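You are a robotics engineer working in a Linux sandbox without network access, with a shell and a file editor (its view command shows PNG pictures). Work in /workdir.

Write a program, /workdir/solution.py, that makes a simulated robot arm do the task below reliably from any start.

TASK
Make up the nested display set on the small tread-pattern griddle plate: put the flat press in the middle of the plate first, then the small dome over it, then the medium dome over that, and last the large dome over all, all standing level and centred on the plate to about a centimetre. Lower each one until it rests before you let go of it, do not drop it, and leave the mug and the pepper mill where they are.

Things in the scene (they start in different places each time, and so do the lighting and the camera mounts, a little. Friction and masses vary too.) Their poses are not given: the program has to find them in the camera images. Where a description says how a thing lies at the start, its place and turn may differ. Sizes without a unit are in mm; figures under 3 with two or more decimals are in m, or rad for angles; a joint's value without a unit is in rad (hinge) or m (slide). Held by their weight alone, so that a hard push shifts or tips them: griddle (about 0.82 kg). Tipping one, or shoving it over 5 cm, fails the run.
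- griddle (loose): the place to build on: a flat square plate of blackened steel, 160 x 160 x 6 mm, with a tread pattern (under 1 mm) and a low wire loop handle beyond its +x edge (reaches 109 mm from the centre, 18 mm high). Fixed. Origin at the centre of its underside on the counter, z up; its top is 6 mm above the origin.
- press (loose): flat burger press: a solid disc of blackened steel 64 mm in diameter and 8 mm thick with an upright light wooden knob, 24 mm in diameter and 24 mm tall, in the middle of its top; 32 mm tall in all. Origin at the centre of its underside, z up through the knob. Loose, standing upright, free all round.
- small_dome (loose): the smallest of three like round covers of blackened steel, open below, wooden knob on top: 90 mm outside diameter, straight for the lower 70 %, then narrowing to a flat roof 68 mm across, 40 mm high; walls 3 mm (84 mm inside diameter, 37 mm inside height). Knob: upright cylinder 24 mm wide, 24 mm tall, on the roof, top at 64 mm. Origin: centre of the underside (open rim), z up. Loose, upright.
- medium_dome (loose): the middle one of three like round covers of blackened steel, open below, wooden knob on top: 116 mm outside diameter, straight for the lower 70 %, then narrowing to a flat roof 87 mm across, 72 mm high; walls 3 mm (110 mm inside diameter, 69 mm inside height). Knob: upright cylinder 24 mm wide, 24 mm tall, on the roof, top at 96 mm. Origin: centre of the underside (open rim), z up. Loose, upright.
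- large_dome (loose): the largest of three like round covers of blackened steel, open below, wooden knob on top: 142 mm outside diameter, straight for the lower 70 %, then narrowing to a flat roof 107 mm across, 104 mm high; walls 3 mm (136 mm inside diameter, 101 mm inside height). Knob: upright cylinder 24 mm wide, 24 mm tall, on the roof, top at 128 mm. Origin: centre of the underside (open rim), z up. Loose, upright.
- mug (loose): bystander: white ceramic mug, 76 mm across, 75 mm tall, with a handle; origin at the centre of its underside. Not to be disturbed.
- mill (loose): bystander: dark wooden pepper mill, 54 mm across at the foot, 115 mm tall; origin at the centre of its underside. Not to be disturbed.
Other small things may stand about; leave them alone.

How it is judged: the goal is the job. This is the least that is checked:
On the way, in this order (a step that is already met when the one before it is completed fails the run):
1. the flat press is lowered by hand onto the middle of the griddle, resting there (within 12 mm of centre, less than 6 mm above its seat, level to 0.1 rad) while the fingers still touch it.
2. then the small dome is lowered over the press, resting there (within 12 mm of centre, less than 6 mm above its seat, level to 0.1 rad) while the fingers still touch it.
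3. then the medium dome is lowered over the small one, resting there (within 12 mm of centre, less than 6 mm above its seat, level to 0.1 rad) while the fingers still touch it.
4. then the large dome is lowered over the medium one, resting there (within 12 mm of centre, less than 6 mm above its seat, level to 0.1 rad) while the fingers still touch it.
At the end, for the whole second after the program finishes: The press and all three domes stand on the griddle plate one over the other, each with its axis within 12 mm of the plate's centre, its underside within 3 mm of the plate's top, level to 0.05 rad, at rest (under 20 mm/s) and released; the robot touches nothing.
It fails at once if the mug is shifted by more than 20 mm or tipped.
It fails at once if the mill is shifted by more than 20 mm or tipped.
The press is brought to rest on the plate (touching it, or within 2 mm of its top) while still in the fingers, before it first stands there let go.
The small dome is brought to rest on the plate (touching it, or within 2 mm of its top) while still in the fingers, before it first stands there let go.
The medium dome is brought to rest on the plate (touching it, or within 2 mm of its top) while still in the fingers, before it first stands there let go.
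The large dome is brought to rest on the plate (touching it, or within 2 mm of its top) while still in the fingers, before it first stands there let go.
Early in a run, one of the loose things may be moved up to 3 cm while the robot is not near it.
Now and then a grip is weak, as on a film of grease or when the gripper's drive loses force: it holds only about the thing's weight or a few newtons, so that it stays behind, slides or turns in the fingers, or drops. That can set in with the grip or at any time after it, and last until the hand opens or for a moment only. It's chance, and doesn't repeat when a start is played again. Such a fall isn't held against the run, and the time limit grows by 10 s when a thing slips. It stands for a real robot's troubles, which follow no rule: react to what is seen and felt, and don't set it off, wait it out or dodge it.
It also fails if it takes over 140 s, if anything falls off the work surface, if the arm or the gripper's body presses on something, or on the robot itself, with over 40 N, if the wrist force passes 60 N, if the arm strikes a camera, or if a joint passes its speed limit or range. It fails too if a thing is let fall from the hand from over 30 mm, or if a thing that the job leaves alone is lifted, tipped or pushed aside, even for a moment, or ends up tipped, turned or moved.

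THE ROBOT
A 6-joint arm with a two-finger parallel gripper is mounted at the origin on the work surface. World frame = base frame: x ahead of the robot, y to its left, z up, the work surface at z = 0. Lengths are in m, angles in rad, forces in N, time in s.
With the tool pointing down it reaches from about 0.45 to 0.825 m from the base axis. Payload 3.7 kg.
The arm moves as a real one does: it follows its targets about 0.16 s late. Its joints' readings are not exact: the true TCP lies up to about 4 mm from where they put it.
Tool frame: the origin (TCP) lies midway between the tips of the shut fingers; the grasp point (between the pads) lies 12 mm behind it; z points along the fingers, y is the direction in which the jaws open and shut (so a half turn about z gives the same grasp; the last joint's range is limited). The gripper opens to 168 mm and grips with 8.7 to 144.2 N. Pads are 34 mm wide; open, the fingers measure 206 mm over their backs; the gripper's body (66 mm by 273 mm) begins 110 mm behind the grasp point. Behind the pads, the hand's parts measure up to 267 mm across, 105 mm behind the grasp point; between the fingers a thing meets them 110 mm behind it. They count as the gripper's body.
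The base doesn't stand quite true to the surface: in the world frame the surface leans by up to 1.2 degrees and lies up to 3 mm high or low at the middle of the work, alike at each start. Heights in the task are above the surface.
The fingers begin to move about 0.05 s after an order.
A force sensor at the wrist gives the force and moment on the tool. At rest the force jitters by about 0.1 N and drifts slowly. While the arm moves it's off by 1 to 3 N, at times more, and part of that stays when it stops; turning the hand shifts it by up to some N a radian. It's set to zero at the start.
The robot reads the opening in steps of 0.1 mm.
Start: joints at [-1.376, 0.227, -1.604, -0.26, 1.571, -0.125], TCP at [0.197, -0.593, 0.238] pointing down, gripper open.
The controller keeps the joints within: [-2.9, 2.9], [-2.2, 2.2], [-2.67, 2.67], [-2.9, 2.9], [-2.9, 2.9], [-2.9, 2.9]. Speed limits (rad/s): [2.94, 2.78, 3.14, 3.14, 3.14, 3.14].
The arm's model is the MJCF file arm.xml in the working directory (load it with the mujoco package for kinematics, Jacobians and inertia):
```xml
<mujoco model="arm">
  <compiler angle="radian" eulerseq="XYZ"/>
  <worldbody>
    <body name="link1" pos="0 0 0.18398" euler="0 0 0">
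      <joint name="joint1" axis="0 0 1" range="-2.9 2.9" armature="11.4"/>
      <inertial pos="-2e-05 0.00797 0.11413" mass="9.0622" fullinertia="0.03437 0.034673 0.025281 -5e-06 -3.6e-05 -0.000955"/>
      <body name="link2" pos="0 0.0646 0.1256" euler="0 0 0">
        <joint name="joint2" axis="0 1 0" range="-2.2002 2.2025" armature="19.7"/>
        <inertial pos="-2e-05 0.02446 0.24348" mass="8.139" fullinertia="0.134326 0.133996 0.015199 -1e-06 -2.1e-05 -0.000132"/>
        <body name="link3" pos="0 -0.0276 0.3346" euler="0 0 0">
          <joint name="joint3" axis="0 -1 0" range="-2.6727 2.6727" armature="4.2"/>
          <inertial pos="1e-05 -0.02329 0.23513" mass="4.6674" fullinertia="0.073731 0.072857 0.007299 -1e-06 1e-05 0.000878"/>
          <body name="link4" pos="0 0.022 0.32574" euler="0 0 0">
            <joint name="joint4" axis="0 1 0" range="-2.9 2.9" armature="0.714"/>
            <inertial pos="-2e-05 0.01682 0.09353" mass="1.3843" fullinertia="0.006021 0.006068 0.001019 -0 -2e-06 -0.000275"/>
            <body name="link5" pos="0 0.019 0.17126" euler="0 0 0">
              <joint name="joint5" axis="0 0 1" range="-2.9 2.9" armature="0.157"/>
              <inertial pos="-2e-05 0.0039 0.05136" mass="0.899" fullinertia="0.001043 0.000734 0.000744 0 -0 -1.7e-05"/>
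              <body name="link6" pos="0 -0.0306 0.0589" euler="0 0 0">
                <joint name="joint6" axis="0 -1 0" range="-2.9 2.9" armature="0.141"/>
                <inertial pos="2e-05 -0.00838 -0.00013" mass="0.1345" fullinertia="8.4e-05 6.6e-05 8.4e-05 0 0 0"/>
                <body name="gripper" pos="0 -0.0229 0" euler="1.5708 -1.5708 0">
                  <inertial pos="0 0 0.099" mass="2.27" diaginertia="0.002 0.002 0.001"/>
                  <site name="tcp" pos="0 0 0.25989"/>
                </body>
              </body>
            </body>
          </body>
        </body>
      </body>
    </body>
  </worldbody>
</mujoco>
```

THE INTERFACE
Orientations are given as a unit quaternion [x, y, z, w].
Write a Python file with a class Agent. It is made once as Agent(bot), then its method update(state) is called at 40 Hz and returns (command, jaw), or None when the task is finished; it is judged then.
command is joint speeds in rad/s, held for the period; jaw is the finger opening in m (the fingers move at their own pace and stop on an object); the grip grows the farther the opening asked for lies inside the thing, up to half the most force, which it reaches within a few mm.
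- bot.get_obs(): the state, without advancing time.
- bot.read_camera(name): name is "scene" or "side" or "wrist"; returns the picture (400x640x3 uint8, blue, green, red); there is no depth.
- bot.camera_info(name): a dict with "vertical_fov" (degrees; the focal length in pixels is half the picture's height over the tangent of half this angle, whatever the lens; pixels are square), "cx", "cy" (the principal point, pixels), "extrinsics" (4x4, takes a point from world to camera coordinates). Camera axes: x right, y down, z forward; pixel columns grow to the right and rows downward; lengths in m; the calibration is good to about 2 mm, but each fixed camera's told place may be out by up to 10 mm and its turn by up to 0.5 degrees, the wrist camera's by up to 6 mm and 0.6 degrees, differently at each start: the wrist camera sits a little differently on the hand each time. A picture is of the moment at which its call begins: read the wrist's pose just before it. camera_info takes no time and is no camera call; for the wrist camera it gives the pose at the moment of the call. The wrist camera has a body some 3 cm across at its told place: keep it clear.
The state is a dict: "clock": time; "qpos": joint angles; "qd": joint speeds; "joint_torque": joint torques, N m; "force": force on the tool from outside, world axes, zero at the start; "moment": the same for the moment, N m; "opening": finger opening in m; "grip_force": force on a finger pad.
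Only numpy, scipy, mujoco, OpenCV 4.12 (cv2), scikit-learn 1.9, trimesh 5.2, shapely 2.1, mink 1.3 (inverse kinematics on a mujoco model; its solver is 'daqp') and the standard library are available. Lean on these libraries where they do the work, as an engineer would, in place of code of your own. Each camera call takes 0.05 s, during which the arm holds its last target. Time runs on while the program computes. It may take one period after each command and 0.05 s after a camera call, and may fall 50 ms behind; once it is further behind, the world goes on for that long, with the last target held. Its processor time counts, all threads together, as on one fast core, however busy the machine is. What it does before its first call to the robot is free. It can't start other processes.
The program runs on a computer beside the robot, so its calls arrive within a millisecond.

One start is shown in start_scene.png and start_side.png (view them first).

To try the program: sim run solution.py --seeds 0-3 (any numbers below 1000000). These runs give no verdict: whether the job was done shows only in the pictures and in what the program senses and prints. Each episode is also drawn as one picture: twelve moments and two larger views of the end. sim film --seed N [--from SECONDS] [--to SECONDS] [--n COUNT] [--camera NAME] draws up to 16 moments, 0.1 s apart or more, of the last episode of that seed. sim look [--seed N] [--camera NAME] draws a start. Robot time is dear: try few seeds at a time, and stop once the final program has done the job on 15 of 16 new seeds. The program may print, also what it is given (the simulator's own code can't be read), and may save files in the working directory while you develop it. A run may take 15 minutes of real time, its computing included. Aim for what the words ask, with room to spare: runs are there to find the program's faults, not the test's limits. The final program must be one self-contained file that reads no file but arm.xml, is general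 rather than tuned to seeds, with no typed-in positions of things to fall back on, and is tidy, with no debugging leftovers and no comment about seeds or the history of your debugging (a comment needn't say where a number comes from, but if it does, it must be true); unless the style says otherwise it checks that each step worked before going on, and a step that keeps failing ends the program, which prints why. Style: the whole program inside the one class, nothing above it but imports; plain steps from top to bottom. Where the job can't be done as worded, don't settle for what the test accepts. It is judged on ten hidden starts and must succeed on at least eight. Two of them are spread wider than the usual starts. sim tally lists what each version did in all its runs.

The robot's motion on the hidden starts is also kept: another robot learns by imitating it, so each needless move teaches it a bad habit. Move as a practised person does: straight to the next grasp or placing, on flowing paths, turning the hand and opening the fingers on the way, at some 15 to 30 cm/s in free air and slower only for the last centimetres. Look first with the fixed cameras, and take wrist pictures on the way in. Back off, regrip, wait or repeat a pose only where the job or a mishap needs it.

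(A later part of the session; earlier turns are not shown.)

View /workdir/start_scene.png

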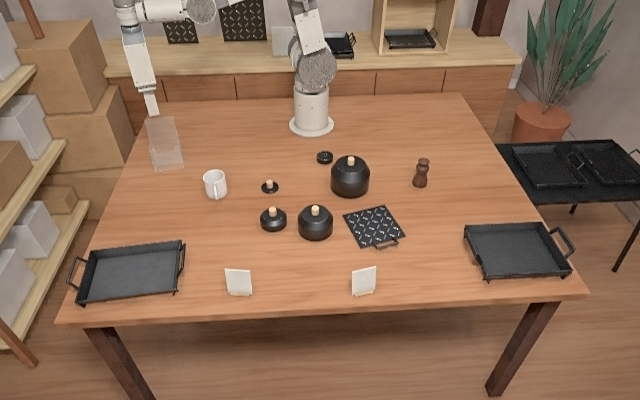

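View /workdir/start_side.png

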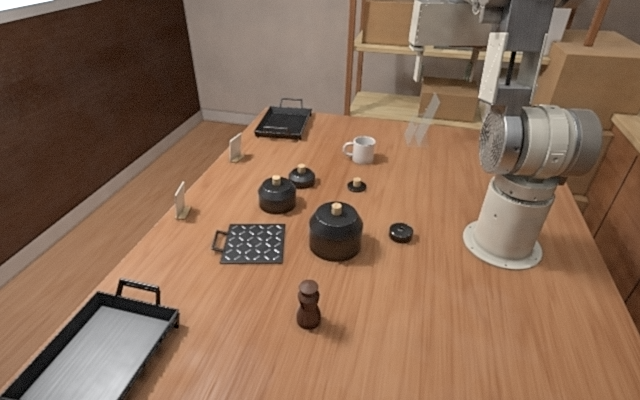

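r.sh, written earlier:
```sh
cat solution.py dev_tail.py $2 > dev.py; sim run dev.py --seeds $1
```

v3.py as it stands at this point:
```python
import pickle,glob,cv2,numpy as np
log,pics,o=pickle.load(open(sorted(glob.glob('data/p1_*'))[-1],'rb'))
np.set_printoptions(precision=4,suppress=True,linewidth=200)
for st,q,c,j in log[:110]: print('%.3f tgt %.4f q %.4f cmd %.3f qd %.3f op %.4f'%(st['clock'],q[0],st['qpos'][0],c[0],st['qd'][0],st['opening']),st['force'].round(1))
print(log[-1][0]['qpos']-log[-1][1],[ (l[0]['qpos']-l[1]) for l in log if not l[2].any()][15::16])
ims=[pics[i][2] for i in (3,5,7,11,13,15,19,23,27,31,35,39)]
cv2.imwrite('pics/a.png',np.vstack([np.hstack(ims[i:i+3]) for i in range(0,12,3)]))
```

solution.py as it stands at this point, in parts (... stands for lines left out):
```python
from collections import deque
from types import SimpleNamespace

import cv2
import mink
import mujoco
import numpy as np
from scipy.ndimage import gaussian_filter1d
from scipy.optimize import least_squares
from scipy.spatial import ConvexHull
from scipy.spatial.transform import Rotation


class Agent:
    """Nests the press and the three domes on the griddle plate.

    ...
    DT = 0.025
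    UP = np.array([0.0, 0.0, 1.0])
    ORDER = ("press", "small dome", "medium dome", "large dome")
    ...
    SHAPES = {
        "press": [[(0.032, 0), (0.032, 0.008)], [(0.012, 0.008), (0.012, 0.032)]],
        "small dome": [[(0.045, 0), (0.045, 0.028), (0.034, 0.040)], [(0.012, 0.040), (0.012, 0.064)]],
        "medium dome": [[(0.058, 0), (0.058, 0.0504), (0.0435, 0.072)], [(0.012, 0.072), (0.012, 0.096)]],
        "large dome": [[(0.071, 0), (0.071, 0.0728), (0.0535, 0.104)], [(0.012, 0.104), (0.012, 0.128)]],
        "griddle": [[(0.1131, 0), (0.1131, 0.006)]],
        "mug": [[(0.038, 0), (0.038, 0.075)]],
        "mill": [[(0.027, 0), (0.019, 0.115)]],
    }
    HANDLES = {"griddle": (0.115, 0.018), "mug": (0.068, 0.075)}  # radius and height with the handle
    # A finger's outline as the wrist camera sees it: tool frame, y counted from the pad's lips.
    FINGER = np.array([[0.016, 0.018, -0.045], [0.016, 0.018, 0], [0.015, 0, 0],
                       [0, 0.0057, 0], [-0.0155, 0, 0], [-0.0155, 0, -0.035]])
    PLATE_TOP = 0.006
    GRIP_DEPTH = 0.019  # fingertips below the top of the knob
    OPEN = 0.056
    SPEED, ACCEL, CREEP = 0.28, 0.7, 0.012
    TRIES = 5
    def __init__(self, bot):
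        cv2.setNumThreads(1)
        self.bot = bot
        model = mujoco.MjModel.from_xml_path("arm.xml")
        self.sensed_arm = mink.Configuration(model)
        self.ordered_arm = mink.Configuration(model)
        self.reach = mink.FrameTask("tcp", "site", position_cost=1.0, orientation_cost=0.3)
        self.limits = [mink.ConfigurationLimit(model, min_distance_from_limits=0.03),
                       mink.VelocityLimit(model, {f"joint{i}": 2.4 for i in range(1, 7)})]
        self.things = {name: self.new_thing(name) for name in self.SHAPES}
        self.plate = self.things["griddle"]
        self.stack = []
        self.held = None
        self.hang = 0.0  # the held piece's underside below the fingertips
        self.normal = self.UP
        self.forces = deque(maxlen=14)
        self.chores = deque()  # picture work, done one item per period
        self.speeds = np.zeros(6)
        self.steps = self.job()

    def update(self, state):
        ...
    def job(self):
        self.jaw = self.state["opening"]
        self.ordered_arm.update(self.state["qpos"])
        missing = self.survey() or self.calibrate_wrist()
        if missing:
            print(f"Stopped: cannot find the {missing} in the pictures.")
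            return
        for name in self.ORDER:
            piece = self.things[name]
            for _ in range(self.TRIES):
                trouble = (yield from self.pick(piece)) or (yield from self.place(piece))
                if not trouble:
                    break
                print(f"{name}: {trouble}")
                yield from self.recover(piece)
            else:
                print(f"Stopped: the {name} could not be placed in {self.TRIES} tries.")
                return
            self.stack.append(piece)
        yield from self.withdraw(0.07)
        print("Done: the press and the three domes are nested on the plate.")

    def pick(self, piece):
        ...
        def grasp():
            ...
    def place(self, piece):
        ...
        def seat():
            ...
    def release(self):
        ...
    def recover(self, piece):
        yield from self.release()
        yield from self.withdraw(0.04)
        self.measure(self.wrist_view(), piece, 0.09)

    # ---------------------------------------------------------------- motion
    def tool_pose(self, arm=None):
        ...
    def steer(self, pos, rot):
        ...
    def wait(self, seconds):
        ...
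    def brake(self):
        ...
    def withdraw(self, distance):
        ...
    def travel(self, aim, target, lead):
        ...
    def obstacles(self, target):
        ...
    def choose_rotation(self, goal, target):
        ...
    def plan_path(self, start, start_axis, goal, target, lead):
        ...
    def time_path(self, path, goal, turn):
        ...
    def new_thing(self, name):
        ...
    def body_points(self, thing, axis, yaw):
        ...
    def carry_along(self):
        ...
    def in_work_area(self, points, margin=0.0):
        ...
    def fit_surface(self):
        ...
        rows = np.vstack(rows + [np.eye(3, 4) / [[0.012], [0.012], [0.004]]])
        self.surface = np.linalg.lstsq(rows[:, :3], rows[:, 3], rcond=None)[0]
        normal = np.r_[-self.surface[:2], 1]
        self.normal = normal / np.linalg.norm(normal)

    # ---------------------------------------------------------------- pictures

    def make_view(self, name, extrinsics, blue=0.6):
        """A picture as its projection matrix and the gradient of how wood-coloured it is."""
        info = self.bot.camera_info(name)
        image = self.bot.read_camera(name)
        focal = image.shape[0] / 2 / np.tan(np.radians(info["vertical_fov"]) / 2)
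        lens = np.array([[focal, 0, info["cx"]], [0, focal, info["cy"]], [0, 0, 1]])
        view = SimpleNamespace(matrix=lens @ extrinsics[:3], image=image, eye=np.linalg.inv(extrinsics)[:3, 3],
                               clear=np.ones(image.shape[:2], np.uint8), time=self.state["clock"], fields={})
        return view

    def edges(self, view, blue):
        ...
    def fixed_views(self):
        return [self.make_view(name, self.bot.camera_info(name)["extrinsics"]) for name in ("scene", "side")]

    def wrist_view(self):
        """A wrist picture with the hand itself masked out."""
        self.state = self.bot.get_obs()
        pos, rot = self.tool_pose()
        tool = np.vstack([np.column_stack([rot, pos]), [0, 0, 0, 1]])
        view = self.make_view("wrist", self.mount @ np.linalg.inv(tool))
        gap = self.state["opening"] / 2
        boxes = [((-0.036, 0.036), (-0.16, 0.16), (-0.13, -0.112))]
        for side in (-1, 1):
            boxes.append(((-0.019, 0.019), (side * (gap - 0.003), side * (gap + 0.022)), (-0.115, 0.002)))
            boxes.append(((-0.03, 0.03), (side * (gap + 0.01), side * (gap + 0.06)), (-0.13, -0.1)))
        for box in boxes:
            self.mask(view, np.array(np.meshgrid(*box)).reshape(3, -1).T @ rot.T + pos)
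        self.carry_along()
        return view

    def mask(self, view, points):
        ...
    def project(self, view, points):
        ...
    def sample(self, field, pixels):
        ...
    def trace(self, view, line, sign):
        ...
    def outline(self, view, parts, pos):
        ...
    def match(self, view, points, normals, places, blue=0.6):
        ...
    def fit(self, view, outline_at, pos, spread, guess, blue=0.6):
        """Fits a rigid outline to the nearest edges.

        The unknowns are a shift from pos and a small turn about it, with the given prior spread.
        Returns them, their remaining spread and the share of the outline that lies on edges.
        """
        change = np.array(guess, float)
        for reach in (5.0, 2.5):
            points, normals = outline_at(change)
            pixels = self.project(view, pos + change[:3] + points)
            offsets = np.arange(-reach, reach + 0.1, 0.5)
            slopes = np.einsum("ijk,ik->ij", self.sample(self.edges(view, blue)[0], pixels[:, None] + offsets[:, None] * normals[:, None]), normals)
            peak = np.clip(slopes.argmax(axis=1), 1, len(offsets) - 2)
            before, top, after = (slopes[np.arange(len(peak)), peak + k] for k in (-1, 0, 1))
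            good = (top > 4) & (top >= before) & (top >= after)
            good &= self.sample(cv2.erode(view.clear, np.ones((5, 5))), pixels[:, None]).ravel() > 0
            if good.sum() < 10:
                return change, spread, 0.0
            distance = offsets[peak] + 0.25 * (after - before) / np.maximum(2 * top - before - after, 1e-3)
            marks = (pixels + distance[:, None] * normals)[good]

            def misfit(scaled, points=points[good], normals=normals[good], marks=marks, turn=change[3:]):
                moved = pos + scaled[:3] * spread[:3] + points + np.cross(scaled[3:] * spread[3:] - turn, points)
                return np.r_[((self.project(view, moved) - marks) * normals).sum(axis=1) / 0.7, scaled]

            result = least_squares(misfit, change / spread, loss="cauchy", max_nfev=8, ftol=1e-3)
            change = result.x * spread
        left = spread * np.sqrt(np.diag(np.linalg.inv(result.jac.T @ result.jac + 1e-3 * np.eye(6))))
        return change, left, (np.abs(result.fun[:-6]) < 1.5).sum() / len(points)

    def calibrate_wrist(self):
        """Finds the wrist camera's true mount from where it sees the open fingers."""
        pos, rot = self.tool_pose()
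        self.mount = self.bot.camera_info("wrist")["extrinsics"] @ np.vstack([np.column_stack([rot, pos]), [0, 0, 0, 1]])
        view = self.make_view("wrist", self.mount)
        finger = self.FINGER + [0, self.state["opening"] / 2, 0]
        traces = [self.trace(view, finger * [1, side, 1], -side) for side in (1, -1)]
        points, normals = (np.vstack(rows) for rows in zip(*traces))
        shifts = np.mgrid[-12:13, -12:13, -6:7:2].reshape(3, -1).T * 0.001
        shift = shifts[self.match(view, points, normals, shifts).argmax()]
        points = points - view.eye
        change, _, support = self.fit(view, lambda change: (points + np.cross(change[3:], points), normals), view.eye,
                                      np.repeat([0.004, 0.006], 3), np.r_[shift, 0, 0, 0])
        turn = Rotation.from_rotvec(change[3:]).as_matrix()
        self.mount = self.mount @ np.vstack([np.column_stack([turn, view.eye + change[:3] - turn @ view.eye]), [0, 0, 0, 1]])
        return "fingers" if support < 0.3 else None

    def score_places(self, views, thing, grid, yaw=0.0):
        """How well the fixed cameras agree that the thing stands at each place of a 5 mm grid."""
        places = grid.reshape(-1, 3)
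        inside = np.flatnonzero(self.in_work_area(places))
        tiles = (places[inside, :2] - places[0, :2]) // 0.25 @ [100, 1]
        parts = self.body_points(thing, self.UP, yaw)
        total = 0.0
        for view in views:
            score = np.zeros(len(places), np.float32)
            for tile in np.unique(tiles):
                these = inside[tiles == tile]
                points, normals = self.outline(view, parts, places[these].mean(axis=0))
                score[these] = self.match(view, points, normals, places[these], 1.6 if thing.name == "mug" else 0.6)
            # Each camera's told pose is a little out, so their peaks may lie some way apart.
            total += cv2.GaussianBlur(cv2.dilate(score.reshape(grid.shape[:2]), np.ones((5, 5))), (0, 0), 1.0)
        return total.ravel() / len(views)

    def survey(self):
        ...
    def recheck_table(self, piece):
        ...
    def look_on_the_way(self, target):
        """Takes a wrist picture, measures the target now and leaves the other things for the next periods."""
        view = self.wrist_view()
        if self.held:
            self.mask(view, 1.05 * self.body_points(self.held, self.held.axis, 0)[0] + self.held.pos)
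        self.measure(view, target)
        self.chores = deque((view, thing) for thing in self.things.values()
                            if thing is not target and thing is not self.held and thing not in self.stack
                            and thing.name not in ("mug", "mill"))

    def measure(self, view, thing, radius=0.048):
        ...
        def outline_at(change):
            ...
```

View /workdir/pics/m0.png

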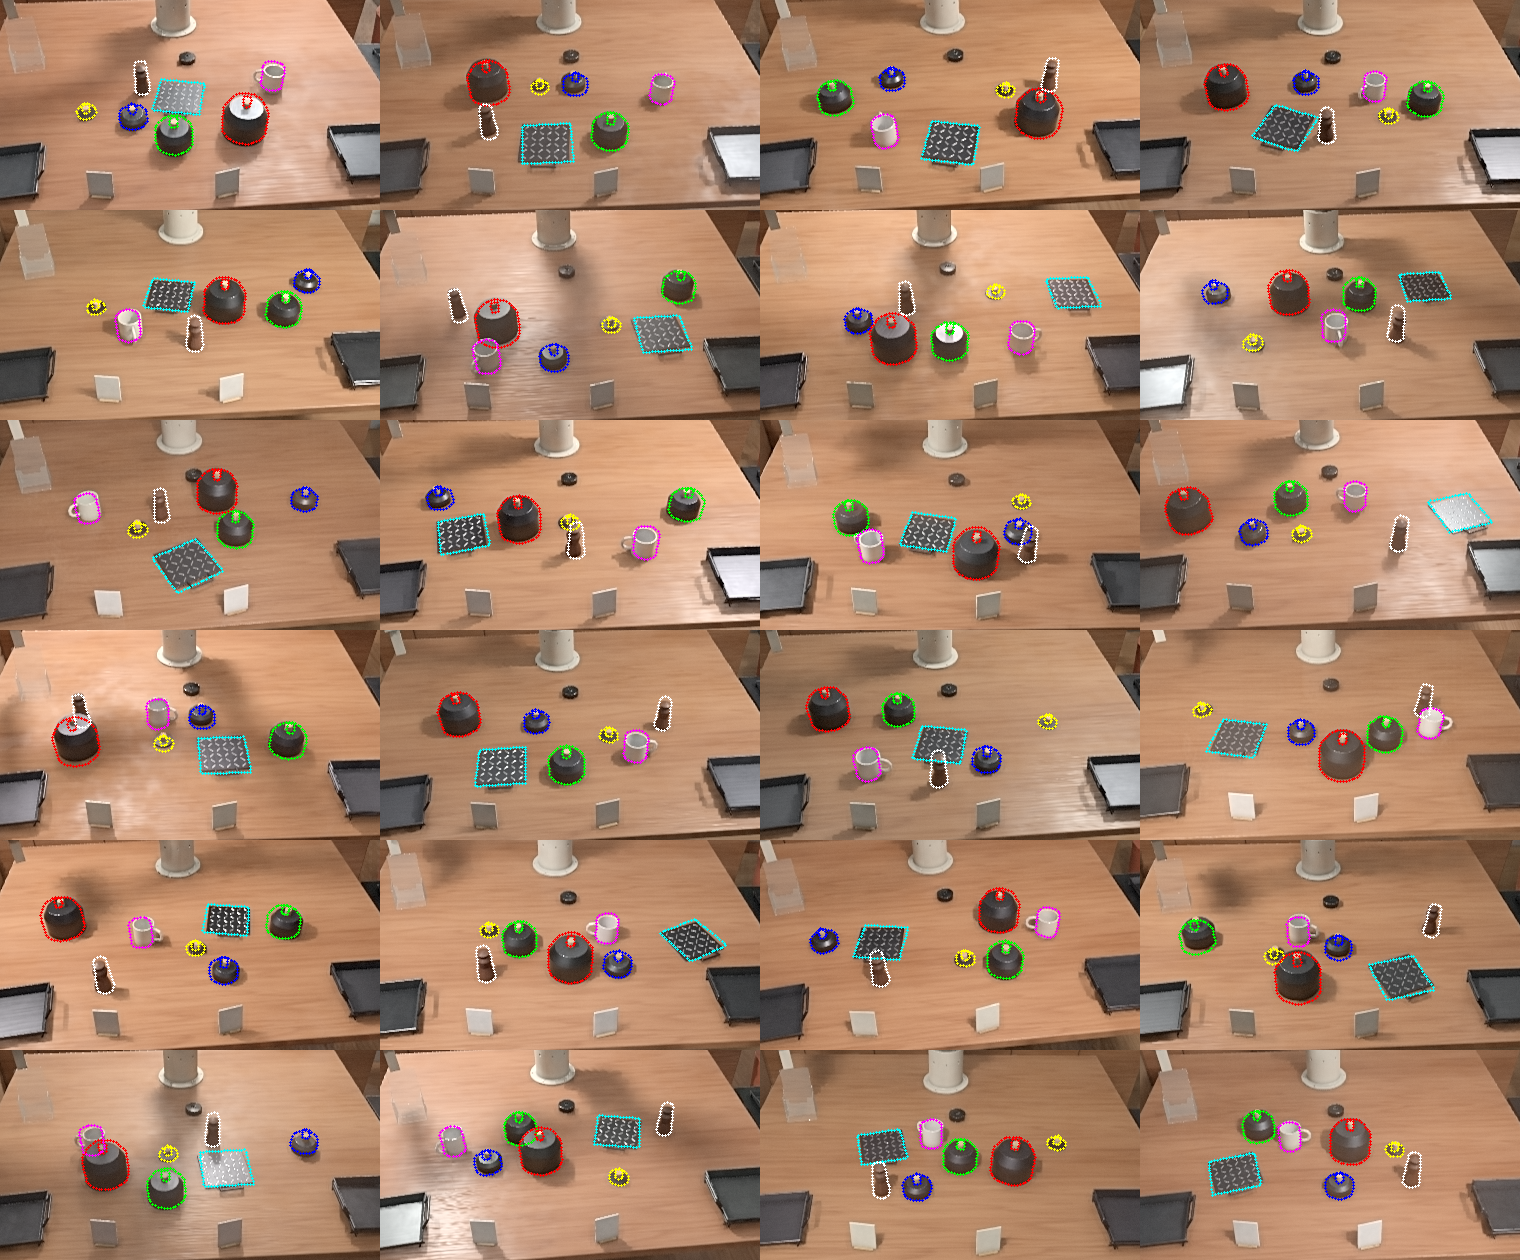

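```bash
cd /workdir; python - <<'E'
s=open('solution.py').read()
a=s.index("            marks = (pixels + distance");b=s.index("    def calibrate_wrist")
s=s[:a]+'''            moved = self.project(view, (pos + change[:3] + points)[:, None] + 1e-4 * np.eye(3))
            by_shift = np.einsum("ijk,ik->ij", moved - pixels[:, None], normals) / 1e-4
            rows = np.hstack([by_shift, np.cross(points, by_shift)])[good]
            wanted, misfit = distance[good] + rows @ change, distance[good]
            for scale in (reach, 1.5, 0.8, 0.6):
                weighted = rows.T / (1 + (misfit / scale) ** 2) ** 2 / 0.7 ** 2
                covariance = np.linalg.inv(weighted @ rows + np.diag(spread ** -2.0))
                change = covariance @ weighted @ wanted
                misfit = wanted - rows @ change
        return change, np.sqrt(np.diag(covariance)), (np.abs(misfit) < 1.0).sum() / len(points)

'''+s[b:]
s=s.replace("from scipy.optimize import least_squares\n","").replace("for reach in (5.0, 2.5):","for reach in (5.0, 3.0, 2.0):")
open('solution.py','w').write(s)
E
cat > fin2.py <<'E'
import pickle,glob,numpy as np,cv2
from solution import Agent
np.set_printoptions(precision=2,suppress=True,linewidth=200)
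class B:
    def __init__(s,d): s.d=d
    def camera_info(s,n): return s.d[n+'_i']
    def read_camera(s,n): return s.d[n]
D=[pickle.load(open(f,'rb')) for f in sorted(glob.glob('data/p0_*'))]
C=[];ims=[]
for i,d in enumerate(D):
    a=Agent(B(d));a.state=d['st'];o=a.fit
    def fit(*x):
        r=o(*x);m=r[0][:3]+np.cross(r[0][3:],-x[2]);C.append(np.r_[m,r[0][3:]]*1000);print(i,C[-1],'%.2f'%r[2]);return r
    a.fit=fit;a.calibrate_wrist();v=a.make_view('wrist',a.mount)
    im=cv2.resize(v.image,None,fx=4,fy=4,interpolation=cv2.INTER_CUBIC)
    for s in(1,-1): cv2.polylines(im,[((a.project(v,(a.FINGER+[0,.084,0])*[1,s,1])*4+1.5)*16).astype(np.int32)],False,(0,255,0),1,16,4)
    ims.append(np.hstack([im[840:1180,620:940],im[840:1180,1620:1940]]))
print(np.mean(C,0),np.std(C,0))
cv2.imwrite('pics/a.png',np.vstack([np.hstack(ims[i:i+3]) for i in range(6,18,3)]))
E
python fin2.py
```

View /workdir/pics/a.png

```text
0 [-1.97 -4.06  0.47  2.5  -3.51 -2.57] 0.95
1 [-2.71  1.38  0.12  0.63 -4.26 -5.39] 0.85
2 [-3.65  1.64  2.23 -0.44 -4.77  4.96] 0.97
3 [ 4.9   1.85  4.36 -1.43  1.78  3.12] 0.90
4 [ 0.96  0.44 -1.43  3.15 -3.35 -1.34] 0.94
5 [ 1.66  0.13  5.99 -0.45 -0.29 -5.19] 0.94
6 [ 0.19  1.66 -2.88 -0.01 -3.39 -3.8 ] 0.95
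7 [-4.87  2.42  8.24  1.86 -2.14 -5.07] 0.63
8 [ 0.02 -0.59 -0.05  4.43 -2.72 -4.45] 0.89
9 [ 0.73  2.83  0.33  0.13 -0.59 -4.16] 0.62
10 [ 1.48 -0.91 -1.82  0.82  0.23  3.9 ] 0.59
11 [-2.71 -4.02  3.81  3.23 -3.33 -2.93] 0.96
12 [-4.06  2.79  3.53 -4.4  -4.15  2.04] 0.94
13 [ 0.82  4.05 -0.88 -0.46 -1.22  0.24] 0.72
14 [ 1.03  3.87  6.91 -2.96 -0.93  2.99] 0.53
15 [-2.41  1.27  1.39  0.48  0.23 -0.01] 0.52
16 [-6.82  1.94  5.58  2.25 -2.39 -7.07] 0.52
17 [ 0.   -5.61 -1.56  3.85 -0.78  1.42] 0.66
18 [ 2.68  1.26  0.3   1.2  -2.3  -0.17] 0.96
19 [-1.38 -3.16  2.81  0.05  0.15  4.08] 0.70
20 [-2.78  0.88 -2.27 -2.31 -4.88  3.85] 0.97
21 [ 0.41  0.05 -1.11  0.92 -3.04 -3.02] 0.96
22 [-1.74  0.87 -2.6  -2.25 -1.24  3.55] 0.65
23 [-1.07  1.57  3.4   2.77 -3.98 -3.31] 0.99
[-0.89  0.52  1.45  0.57 -2.12 -0.76] [2.57 2.45 3.13 2.18 1.79 3.62]
```

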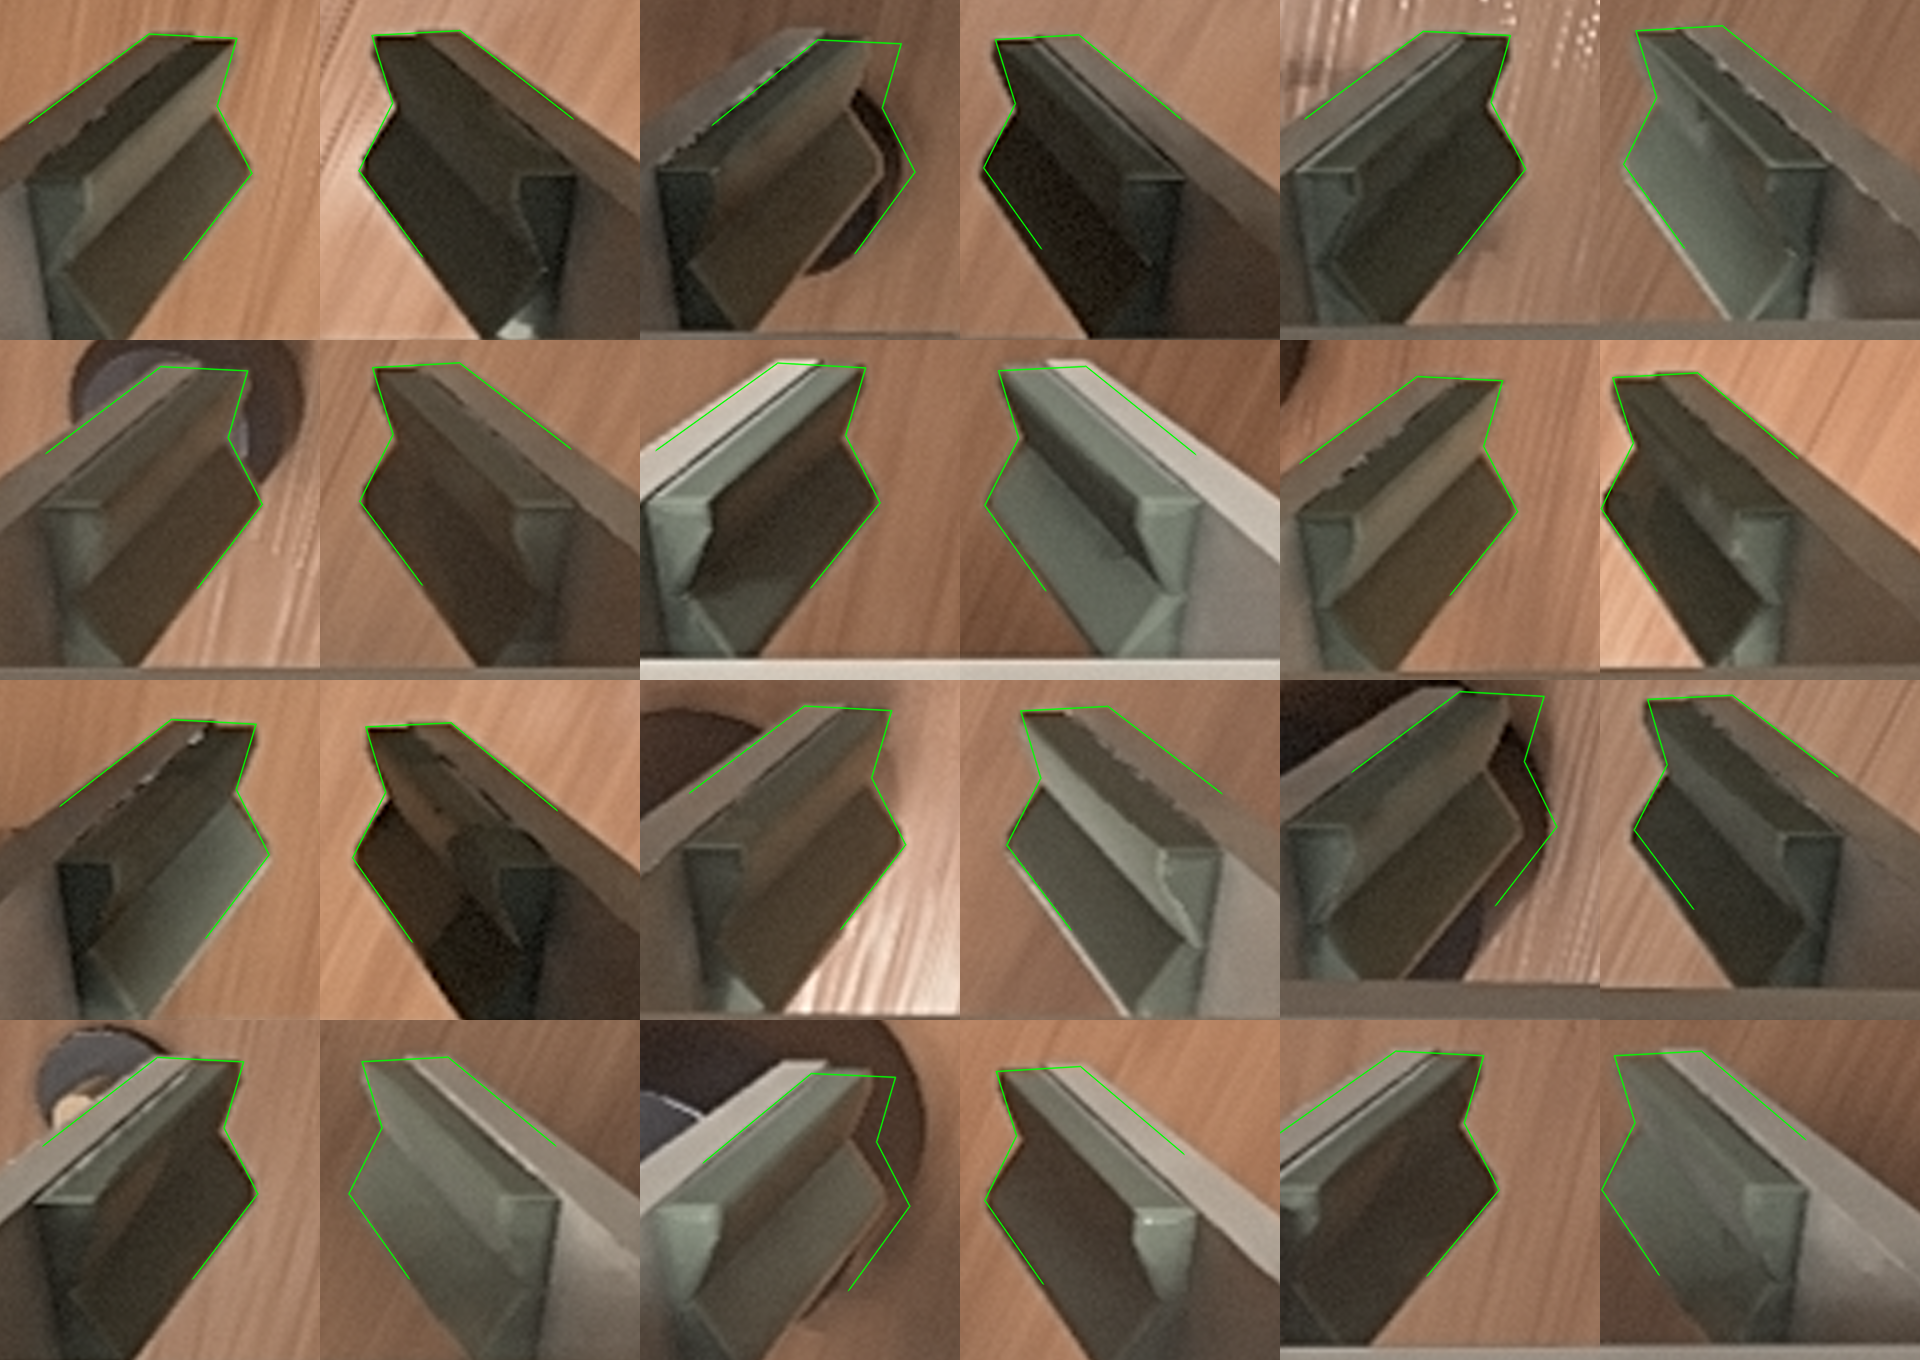

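```bash
cd /workdir; python - <<'E'
s=open('solution.py').read()
s=s.replace("self.match(view, points, normals, shifts).argmax()","self.match(view, points, normals, shifts, self.BL).argmax()").replace("np.r_[shift, 0, 0, 0])\n        turn","np.r_[shift, 0, 0, 0], self.BL)\n        turn").replace("    TRIES = 5\n","    TRIES = 5\n    BL = 1.0\n")
open('solution.py','w').write(s)
E
cat > fin3.py <<'E'
exec(open('fin2.py').read().split('C=[]')[0])
AA=[]
for d in D:
    a=Agent(B(d));a.state=d['st'];AA.append(a)
def ev(p,BL,pr=False):
    C=[]
    for a in AA:
        a.BL=BL;a.FINGER=np.array([[p[0],p[1],-45],[p[0],p[2],0],[p[3],0,0],[0,p[4],0],[-p[5],0,0],[-p[5],0,-35]])/1000
        def fit(*x):
            r=Agent.fit(a,*x);C.append(np.r_[(r[0][:3]+np.cross(r[0][3:],-x[2]))*1000,r[0][3:]*1000,r[2]]);return r
        a.fit=fit;a.calibrate_wrist()
    C=np.array(C)
    if pr: print(C)
    print(p,BL,C.mean(0),C.std(0));return C
for BL in(.6,.9,1.2):
  for p in ([16,18,18,15,5.7,15.5],[16,19,19,15,5.7,15.5],[16,20,18.5,15,5.7,15.5],[16,20,18.5,15,5.7,16]): ev(p,BL)
ev([16,20,18.5,15,5.7,15.5],.9,1)
E
python fin3.py
```

```text
[16, 18, 18, 15, 5.7, 15.5] 0.6 [-0.89  0.52  1.45  0.57 -2.12 -0.76  0.8 ] [2.57 2.45 3.13 2.18 1.79 3.62 0.17]
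[16, 19, 19, 15, 5.7, 15.5] 0.6 [-1.25  0.41  1.91  0.91 -1.93 -1.3   0.83] [2.64 2.38 3.19 2.36 1.66 3.76 0.17]
[16, 20, 18.5, 15, 5.7, 15.5] 0.6 [-1.31  0.4   1.97  0.6   0.52 -1.5   0.83] [2.65 2.38 3.2  2.22 1.06 3.82 0.17]
[16, 20, 18.5, 15, 5.7, 16] 0.6 [-1.19  0.39  1.94  0.46  0.75 -1.3   0.81] [2.67 2.38 3.23 2.09 1.15 3.95 0.17]
[16, 18, 18, 15, 5.7, 15.5] 0.9 [-0.43  0.09  0.47  0.22 -2.06 -0.27  0.82] [2.09 2.42 2.99 1.74 1.72 3.36 0.17]
[16, 19, 19, 15, 5.7, 15.5] 0.9 [-0.8   0.04  1.12  0.61 -2.51 -0.5   0.86] [2.17 2.37 2.91 2.05 1.51 3.47 0.18]
[16, 20, 18.5, 15, 5.7, 15.5] 0.9 [-0.85  0.06  1.21  0.23 -0.08 -0.66  0.86] [2.18 2.35 2.88 2.09 1.14 3.46 0.18]
[16, 20, 18.5, 15, 5.7, 16] 0.9 [-0.93  0.25  1.64  0.44  0.1  -0.81  0.85] [2.39 2.31 3.23 2.14 1.24 3.35 0.18]
[16, 18, 18, 15, 5.7, 15.5] 1.2 [-0.17 -0.38 -1.75 -1.25 -1.68  1.74  0.61] [2.69 2.35 2.87 1.76 1.62 3.64 0.14]
[16, 19, 19, 15, 5.7, 15.5] 1.2 [-0.7  -0.57 -0.94 -0.26 -1.76  0.08  0.64] [2.63 2.39 3.29 2.13 1.4  3.78 0.13]
[16, 20, 18.5, 15, 5.7, 15.5] 1.2 [-0.88 -0.51 -0.32 -0.05 -1.04 -0.38  0.64] [2.52 2.54 3.22 1.97 1.76 4.05 0.12]
[16, 20, 18.5, 15, 5.7, 16] 1.2 [-0.89 -0.55 -0.18 -0.26 -1.26  0.5   0.63] [2.66 2.35 3.31 2.35 1.85 4.12 0.12]
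[[-2.4  -4.17  1.11  2.52 -0.82 -3.86  0.99]
 [-3.27  1.35  0.72  2.68 -1.83 -6.22  0.99]
 [-4.25  1.36  3.1  -1.31  0.06  4.09  1.  ]
 [ 4.45  1.74  4.99 -1.42  2.19  3.18  0.94]
 [ 0.34  0.17 -0.36  3.51 -1.02 -1.69  0.96]
 [ 1.08  0.33  7.01  0.86  0.51 -5.39  1.  ]
 [-0.3   1.65 -2.12  1.07 -0.46 -4.59  0.96]
 [-1.31 -1.84  0.52 -2.02  1.01  3.6   0.62]
 [-0.5  -0.91  0.8   2.97 -1.9  -4.71  0.98]
 [ 0.53  2.62  0.67 -1.14  1.13 -3.06  0.62]
 [ 2.33 -1.04 -2.31 -0.94 -0.79  3.86  0.73]
 [-3.23 -4.14  4.68  4.2   0.28 -3.39  0.98]
 [-4.75  2.86  4.49 -4.38 -0.92  1.36  0.99]
 [ 0.52  3.56 -0.57 -1.21  1.56  0.44  0.73]
 [ 0.58  2.81  6.31 -1.53  0.82 -1.02  0.38]
 [-2.5   1.13  1.62  0.17  1.05 -2.34  0.78]
 [-2.53 -1.55 -3.26 -0.42 -1.7  -0.3   0.47]
 [ 0.33 -5.58 -1.72  2.49 -1.69  1.17  0.91]
 [ 2.09  1.    1.06  0.27  1.05 -0.8   0.98]
 [-0.86 -3.02  2.75  0.44  0.83  4.82  0.85]
 [-3.31  0.88 -1.62 -1.47 -0.55  3.26  0.96]
 [-0.02 -0.04 -0.66  1.37 -0.3  -3.83  0.98]
 [-1.78  0.9  -2.64 -2.49 -1.1   3.97  0.78]
 [-1.73  1.27  4.5   1.42  0.63 -4.27  0.99]]
[16, 20, 18.5, 15, 5.7, 15.5] 0.9 [-0.85  0.06  1.21  0.23 -0.08 -0.66  0.86] [2.18 2.35 2.88 2.09 1.14 3.46 0.18]
```

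```bash
cd /workdir; python - <<'E'
s=open('solution.py').read()
s=s.replace("    BL = 1.0\n","").replace("[[0.016, 0.018, -0.045], [0.016, 0.018, 0]","[[0.016, 0.0195, -0.045], [0.016, 0.018, 0]")
a=s.index("    def make_view");b=s.index("    def edges")
s=s[:a]+'''    def make_view(self, name):
        info = self.bot.camera_info(name)
        image = self.bot.read_camera(name)
        focal = image.shape[0] / 2 / np.tan(np.radians(info["vertical_fov"]) / 2)
        lens = np.array([[focal, 0, info["cx"]], [0, focal, info["cy"]], [0, 0, 1]])
        return SimpleNamespace(image=image, lens=lens, told=info["extrinsics"], matrix=lens @ info["extrinsics"][:3],
                               clear=np.ones(image.shape[:2], np.uint8), time=self.state["clock"], fields={})

'''+s[b:]
s=s.replace('self.make_view(name, self.bot.camera_info(name)["extrinsics"])','self.make_view(name)')
s=s.replace('''        view = self.make_view("wrist", self.mount @ np.linalg.inv(tool))
''','''        view = self.make_view("wrist")
        if self.mount_support < 0.9 and not self.held and not self.stack:
            self.calibrate_wrist(view, view.told @ tool)
        view.matrix = view.lens @ (self.mount @ np.linalg.inv(tool))[:3]
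''')
a=s.index("    def calibrate_wrist");b=s.index("    def score_places")
s=s[:a]+'''    def calibrate_wrist(self, view, told_mount):
        """Finds the wrist camera's true mount from where it sees the fingers; the clearest picture counts."""
        view.matrix = view.lens @ told_mount[:3]
        eye = np.linalg.inv(told_mount)[:3, 3]
        finger = self.FINGER + [0, self.state["opening"] / 2, 0]
        traces = [self.trace(view, finger * [1, side, 1], -side) for side in (1, -1)]
        points, normals = (np.vstack(rows) for rows in zip(*traces))
        shifts = np.mgrid[-8:9, -8:9, -6:7:2].reshape(3, -1).T * 0.001
        shift = shifts[self.match(view, points, normals, shifts, 0.85).argmax()]
        points = points - eye
        change, _, support = self.fit(view, lambda change: (points + np.cross(change[3:], points), normals), eye,
                                      np.repeat([0.004, 0.005], 3), np.r_[shift, 0, 0, 0], 0.85)
        if support > self.mount_support:
            turn = Rotation.from_rotvec(change[3:]).as_matrix()
            self.mount = told_mount @ np.vstack([np.column_stack([turn, eye + change[:3] - turn @ eye]), [0, 0, 0, 1]])
            self.mount_support = support
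            for thing in self.things.values():
                thing.spread = thing.spread + 0.003

'''+s[b:]
s=s.replace("        missing = self.survey() or self.calibrate_wrist()\n","        self.wrist_view()\n        missing = self.survey()\n")
s=s.replace("        self.normal = self.UP\n","        self.normal = self.UP\n        self.mount, self.mount_support = None, -1.0\n")
open('solution.py','w').write(s)
E
bash r.sh 1-1
cat > an.py <<'E'
import pickle,glob,sys,os,cv2,numpy as np
np.set_printoptions(precision=1,suppress=True,linewidth=200)
def load(k=None):
    f=max(glob.glob('data/r_*'),key=os.path.getmtime) if not k else glob.glob('data/r_*%s*'%k)[0]
    return pickle.load(open(f,'rb'))
def fits(V,F):
    for vid,n,p,r,px in F: print('%2d %.2f %-12s'%(vid,V[vid].time,n),p*1000,r[1][:3]*1000,'%.2f'%r[2],r[0][3:]*1000)
def draw(V,F,ids,out='pics/a.png'):
    ims=[]
    for i in ids:
        im=V[i].image.copy();im[V[i].clear==0]//=2
        for vid,n,p,r,px in F:
            if vid==i and n:
                for q in px: cv2.circle(im,tuple((q*16).astype(int)),12,(0,255,0) if r[2]>.45 else (0,0,255),-1,16,4)
        cv2.putText(im,'%d %.2f'%(i,V[i].time),(5,20),0,.6,(255,255,255),2);ims.append(im[:320])
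    while len(ims)%3: ims.append(ims[0]*0)
    cv2.imwrite(out,np.vstack([np.hstack(ims[i:i+3]) for i in range(0,len(ims),3)]))
def log(L,a,b,k=1):
    for l in [l for l in L if a<=l['clock']<=b][::k]: print('%.3f'%l['clock'],l['tcp']*1000,(l['cmd']-l['tcp'])*1000,'F',l['force'],'M',l['moment']*100,'op %.1f jaw %.0f g %.0f cpu %.0f'%(l['opening']*1000,l['jaw']*1000,l['grip_force'],l['cpu']*1000))
E
python -c "
from an import *
L,V,F=load();fits(V,F)"
```

```text
seed 1: ran (24.53 s, 0.38 s of it while the program computed)
  peaks (forces smoothed over 0.04 s; joint_speed as a share of its limit): {'wrist_N': 20.11, 'joint_speed': 0.36}
  printed:
    0.00-3.08 press arrived err [0.7 0.2 5. ] aim [ 0.5421 -0.3263  0.0145] n [0.004 0.009]
    3.41-6.33 griddle touched err [ 1.4 -0.3  0. ] aim [ 0.4826 -0.0099  0.0187] n [0.0154 0.0069]
    6.48-8.21 small dome arrived err [ 0.9 -0.1  4.6] aim [ 0.5902 -0.1684  0.0419] n [0.0124 0.0052]
    8.53-11.23 griddle touched err [ 1.1 -0.1 -3.4] aim [ 0.4827 -0.0098  0.0515] n [0.016  0.0047]
    11.38-13.18 medium dome arrived err [0.7 0.5 5.7] aim [ 0.6977 -0.0371  0.0721] n [0.017  0.0101]
    13.51-16.48 griddle touched err [ 1.1 -0.2 -3.4] aim [ 0.4834 -0.0091  0.0835] n [0.0172 0.0107]
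    16.63-18.63 large dome arrived err [ 0.6 -0.2  4.8] aim [0.6607 0.19   0.1014] n [0.0168 0.01  ]
    18.96-22.31 griddle touched err [ 0.9 -0.2 -3.9] aim [ 0.4853 -0.0084  0.1159] n [0.0168 0.01  ]
    Done: the press and the three domes are nested on the plate.
    data/r_3825968912.pkl
seed 1 drawn, picture: /workdir/pics/film_26_1.png
1 run
 0 0.00 None         [  90.1    0.6 -217.1] [0.8 1.1 0.6] 1.00 [ 2.3 -1.5 -3.3]
 3 1.73 press        [ 541.  -324.7   -0.7] [0.6 1.4 2.6] 0.86 [ 0.2 -0.3  0. ]
 3 1.73 small dome   [ 590.  -159.7   -8.9] [1.1 2.1 2.5] 0.46 [-0.2  0.4 -0. ]
 4 2.08 press        [ 541.2 -325.4   -1. ] [0.3 0.7 1.6] 0.77 [ 0.1 -0.2  0. ]
 4 2.08 small dome   [ 589.2 -161.9   -7. ] [0.3 0.9 1.1] 0.64 [-0.6 -0.6 -0. ]
 5 2.41 press        [ 541.4 -326.7    1.8] [0.2 0.4 1.3] 0.59 [ 0.5 -0.3 -0. ]
 5 2.41 small dome   [ 588.9 -163.3   -6.2] [0.2 0.7 0.9] 0.55 [ 0.  -0.4 -0. ]
 6 2.76 press        [ 542.  -326.4    1.5] [0.3 0.3 1. ] 0.55 [ 0.6  0.7 -0. ]
 6 2.76 small dome   [ 588.9 -163.8   -5.7] [0.2 0.8 1.1] 0.31 [-0.  -0.2 -0. ]
 9 4.38 griddle      [480.8  -9.9  -4.5] [0.5 1.  1.6] 0.29 [ 0. -0. 46.]
 9 4.38 small dome   [ 589.3 -166.5   -6.7] [0.2 0.4 0.9] 0.71 [ 1.3 -0.7 -0. ]
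 9 4.38 medium dome  [696.2 -34.9  -5.2] [0.2 0.3 0.4] 0.83 [-0.6 -3.3  0. ]
10 4.73 griddle      [482.6 -10.7  -1. ] [0.4 1.  1.8] 0.31 [ 0.2  0.3 23.5]
10 4.73 small dome   [ 590.7 -169.    -3.2] [0.2 0.2 0.6] 0.88 [-1.6  1.1  0. ]
10 4.73 medium dome  [696.9 -35.5  -5.7] [0.2 0.3 0.6] 0.55 [-0.6 -1.4  0. ]
11 5.08 griddle      [482.3 -10.   -0.3] [0.3 0.2 0.7] 0.50 [-0.1  0.3 27. ]
11 5.08 small dome   [ 591.5 -170.    -2.2] [0.1 0.3 0.5] 0.80 [-1.7 -2.   0. ]
11 5.08 large dome   [658.2 190.9  -5.3] [0.3 1.  1.8] 0.15 [-0.1 -0.4 -0. ]
12 7.11 small dome   [ 591.5 -170.    -2.4] [0.1 0.3 0.5] 0.80 [-1.3 -1.3  0. ]
12 7.11 large dome   [658.6 192.2  -7.5] [0.4 1.3 2.5] 0.15 [-0.2 -0.4  0. ]
12 7.11 griddle      [482.7  -9.9  -0.5] [0.3 0.3 0.7] 0.39 [-0.2 -0.1 -3.2]
13 7.46 small dome   [ 590.2 -169.3   -3.2] [0.2 0.2 0.6] 0.89 [-3.4 -0.2  0. ]
13 7.46 medium dome  [696.7 -35.9  -4.8] [0.2 0.2 0.4] 0.68 [-1.8 -5.3  0. ]
13 7.46 griddle      [483.  -12.4   0.1] [0.4 0.4 0.9] 0.35 [ 0.9 -0.  22.6]
14 7.81 small dome   [ 589.6 -168.6   -3.1] [0.3 0.2 0.7] 0.61 [-1.9 -1.3  0. ]
14 7.81 medium dome  [696.  -35.8  -4.3] [0.2 0.3 0.4] 0.76 [-0.8 -5.1  0. ]
17 9.11 medium dome  [696.1 -35.8  -4.3] [0.2 0.3 0.4] 0.75 [-0.8 -4.8 -0. ]
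18 9.46 griddle      [507.  -15.3  -0.3] [0.3 0.8 1.7] 0.31 [ 0.1  0.1 -0.7]
18 9.46 medium dome  [696.8 -36.1  -5.1] [0.2 0.2 0.5] 0.59 [-0.8 -3.1 -0. ]
18 9.46 large dome   [657.6 193.5  -9.6] [0.3 0.7 1.2] 0.26 [-0.4 -1.   0. ]
19 9.81 griddle      [481.9 -10.    0.5] [0.3 0.2 0.7] 0.58 [0.1 0.6 2.6]
19 9.81 large dome   [657.  189.6  -1.8] [0.4 0.6 0.9] 0.28 [-2.  -4.5  0. ]
20 12.03 medium dome  [698.  -36.6  -3.7] [0.2 0.2 0.7] 0.44 [-0.4  2.6  0. ]
20 12.03 large dome   [657.2 189.2  -1.5] [0.4 0.6 0.9] 0.35 [-2.2 -5.2  0. ]
20 12.03 griddle      [484.2 -10.7   0.7] [0.3 0.3 0.8] 0.42 [0.  0.1 6.7]
21 12.38 medium dome  [697.1 -37.3  -4.5] [0.2 0.2 0.4] 0.90 [-2.7 -2.9 -0. ]
21 12.38 large dome   [657.9 190.9  -7.3] [0.2 0.4 0.4] 0.78 [-2.2 -7.5  0. ]
21 12.38 griddle      [513.9 -63.8   0.5] [0.7 0.8 1.7] 0.22 [ 0.  -0.   7.9]
22 12.73 medium dome  [696.4 -37.9  -4.9] [0.3 0.2 0.6] 0.53 [-0.8 -1.7 -0. ]
22 12.73 large dome   [657.1 190.1  -7. ] [0.3 0.5 0.6] 0.38 [ 1.1 -3.2 -0. ]
25 14.21 large dome   [657.4 190.3  -7.3] [0.2 0.4 0.4] 0.74 [-0.1 -6.6  0. ]
26 14.56 griddle      [487.9 -10.    0.5] [1.3 1.2 1.7] 0.00 [0. 0. 0.]
26 14.56 large dome   [657.8 190.4  -7.5] [0.2 0.4 0.5] 0.80 [-1.7 -7.4 -0. ]
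27 14.91 griddle      [482.6 -10.2   0.7] [0.3 0.4 1.1] 0.39 [-0.   0.  -4.2]
27 14.91 large dome   [657.9 191.1  -7.9] [0.3 0.5 0.6] 0.64 [-2.4 -5.8  0. ]
28 17.41 large dome   [658.  191.1  -8.1] [0.3 0.5 0.6] 0.55 [-1.1 -4.1  0. ]
28 17.41 griddle      [483.4  -9.6   0.9] [0.3 0.3 0.9] 0.46 [-0.3 -0.  -4.7]
29 17.76 large dome   [658.9 189.9  -7.3] [0.2 0.3 0.5] 0.63 [ 1.  -3.9 -0. ]
29 17.76 griddle      [484.  -10.    0.6] [0.5 0.5 1.3] 0.29 [ 0.1  0.1 -0. ]
30 18.11 large dome   [658.8 188.9  -7.6] [0.3 0.3 0.6] 0.65 [-1.8  0.9  0. ]
33 19.76 griddle      [509.6 -14.4   0.9] [0.9 2.4 1.9] 0.15 [ 0.   0.  15.3]
34 20.11 griddle      [510.8 -15.7   0.9] [0.6 0.9 1.9] 0.28 [-0.  -0.1  0. ]
35 20.46 griddle      [483.8 -10.3   1.1] [0.5 0.6 1.6] 0.24 [-0.1 -0.  -2.8]
36 20.81 griddle      [482.8 -10.3   1.1] [0.3 0.5 1.4] 0.36 [-0.1 -0.   0.7]
```

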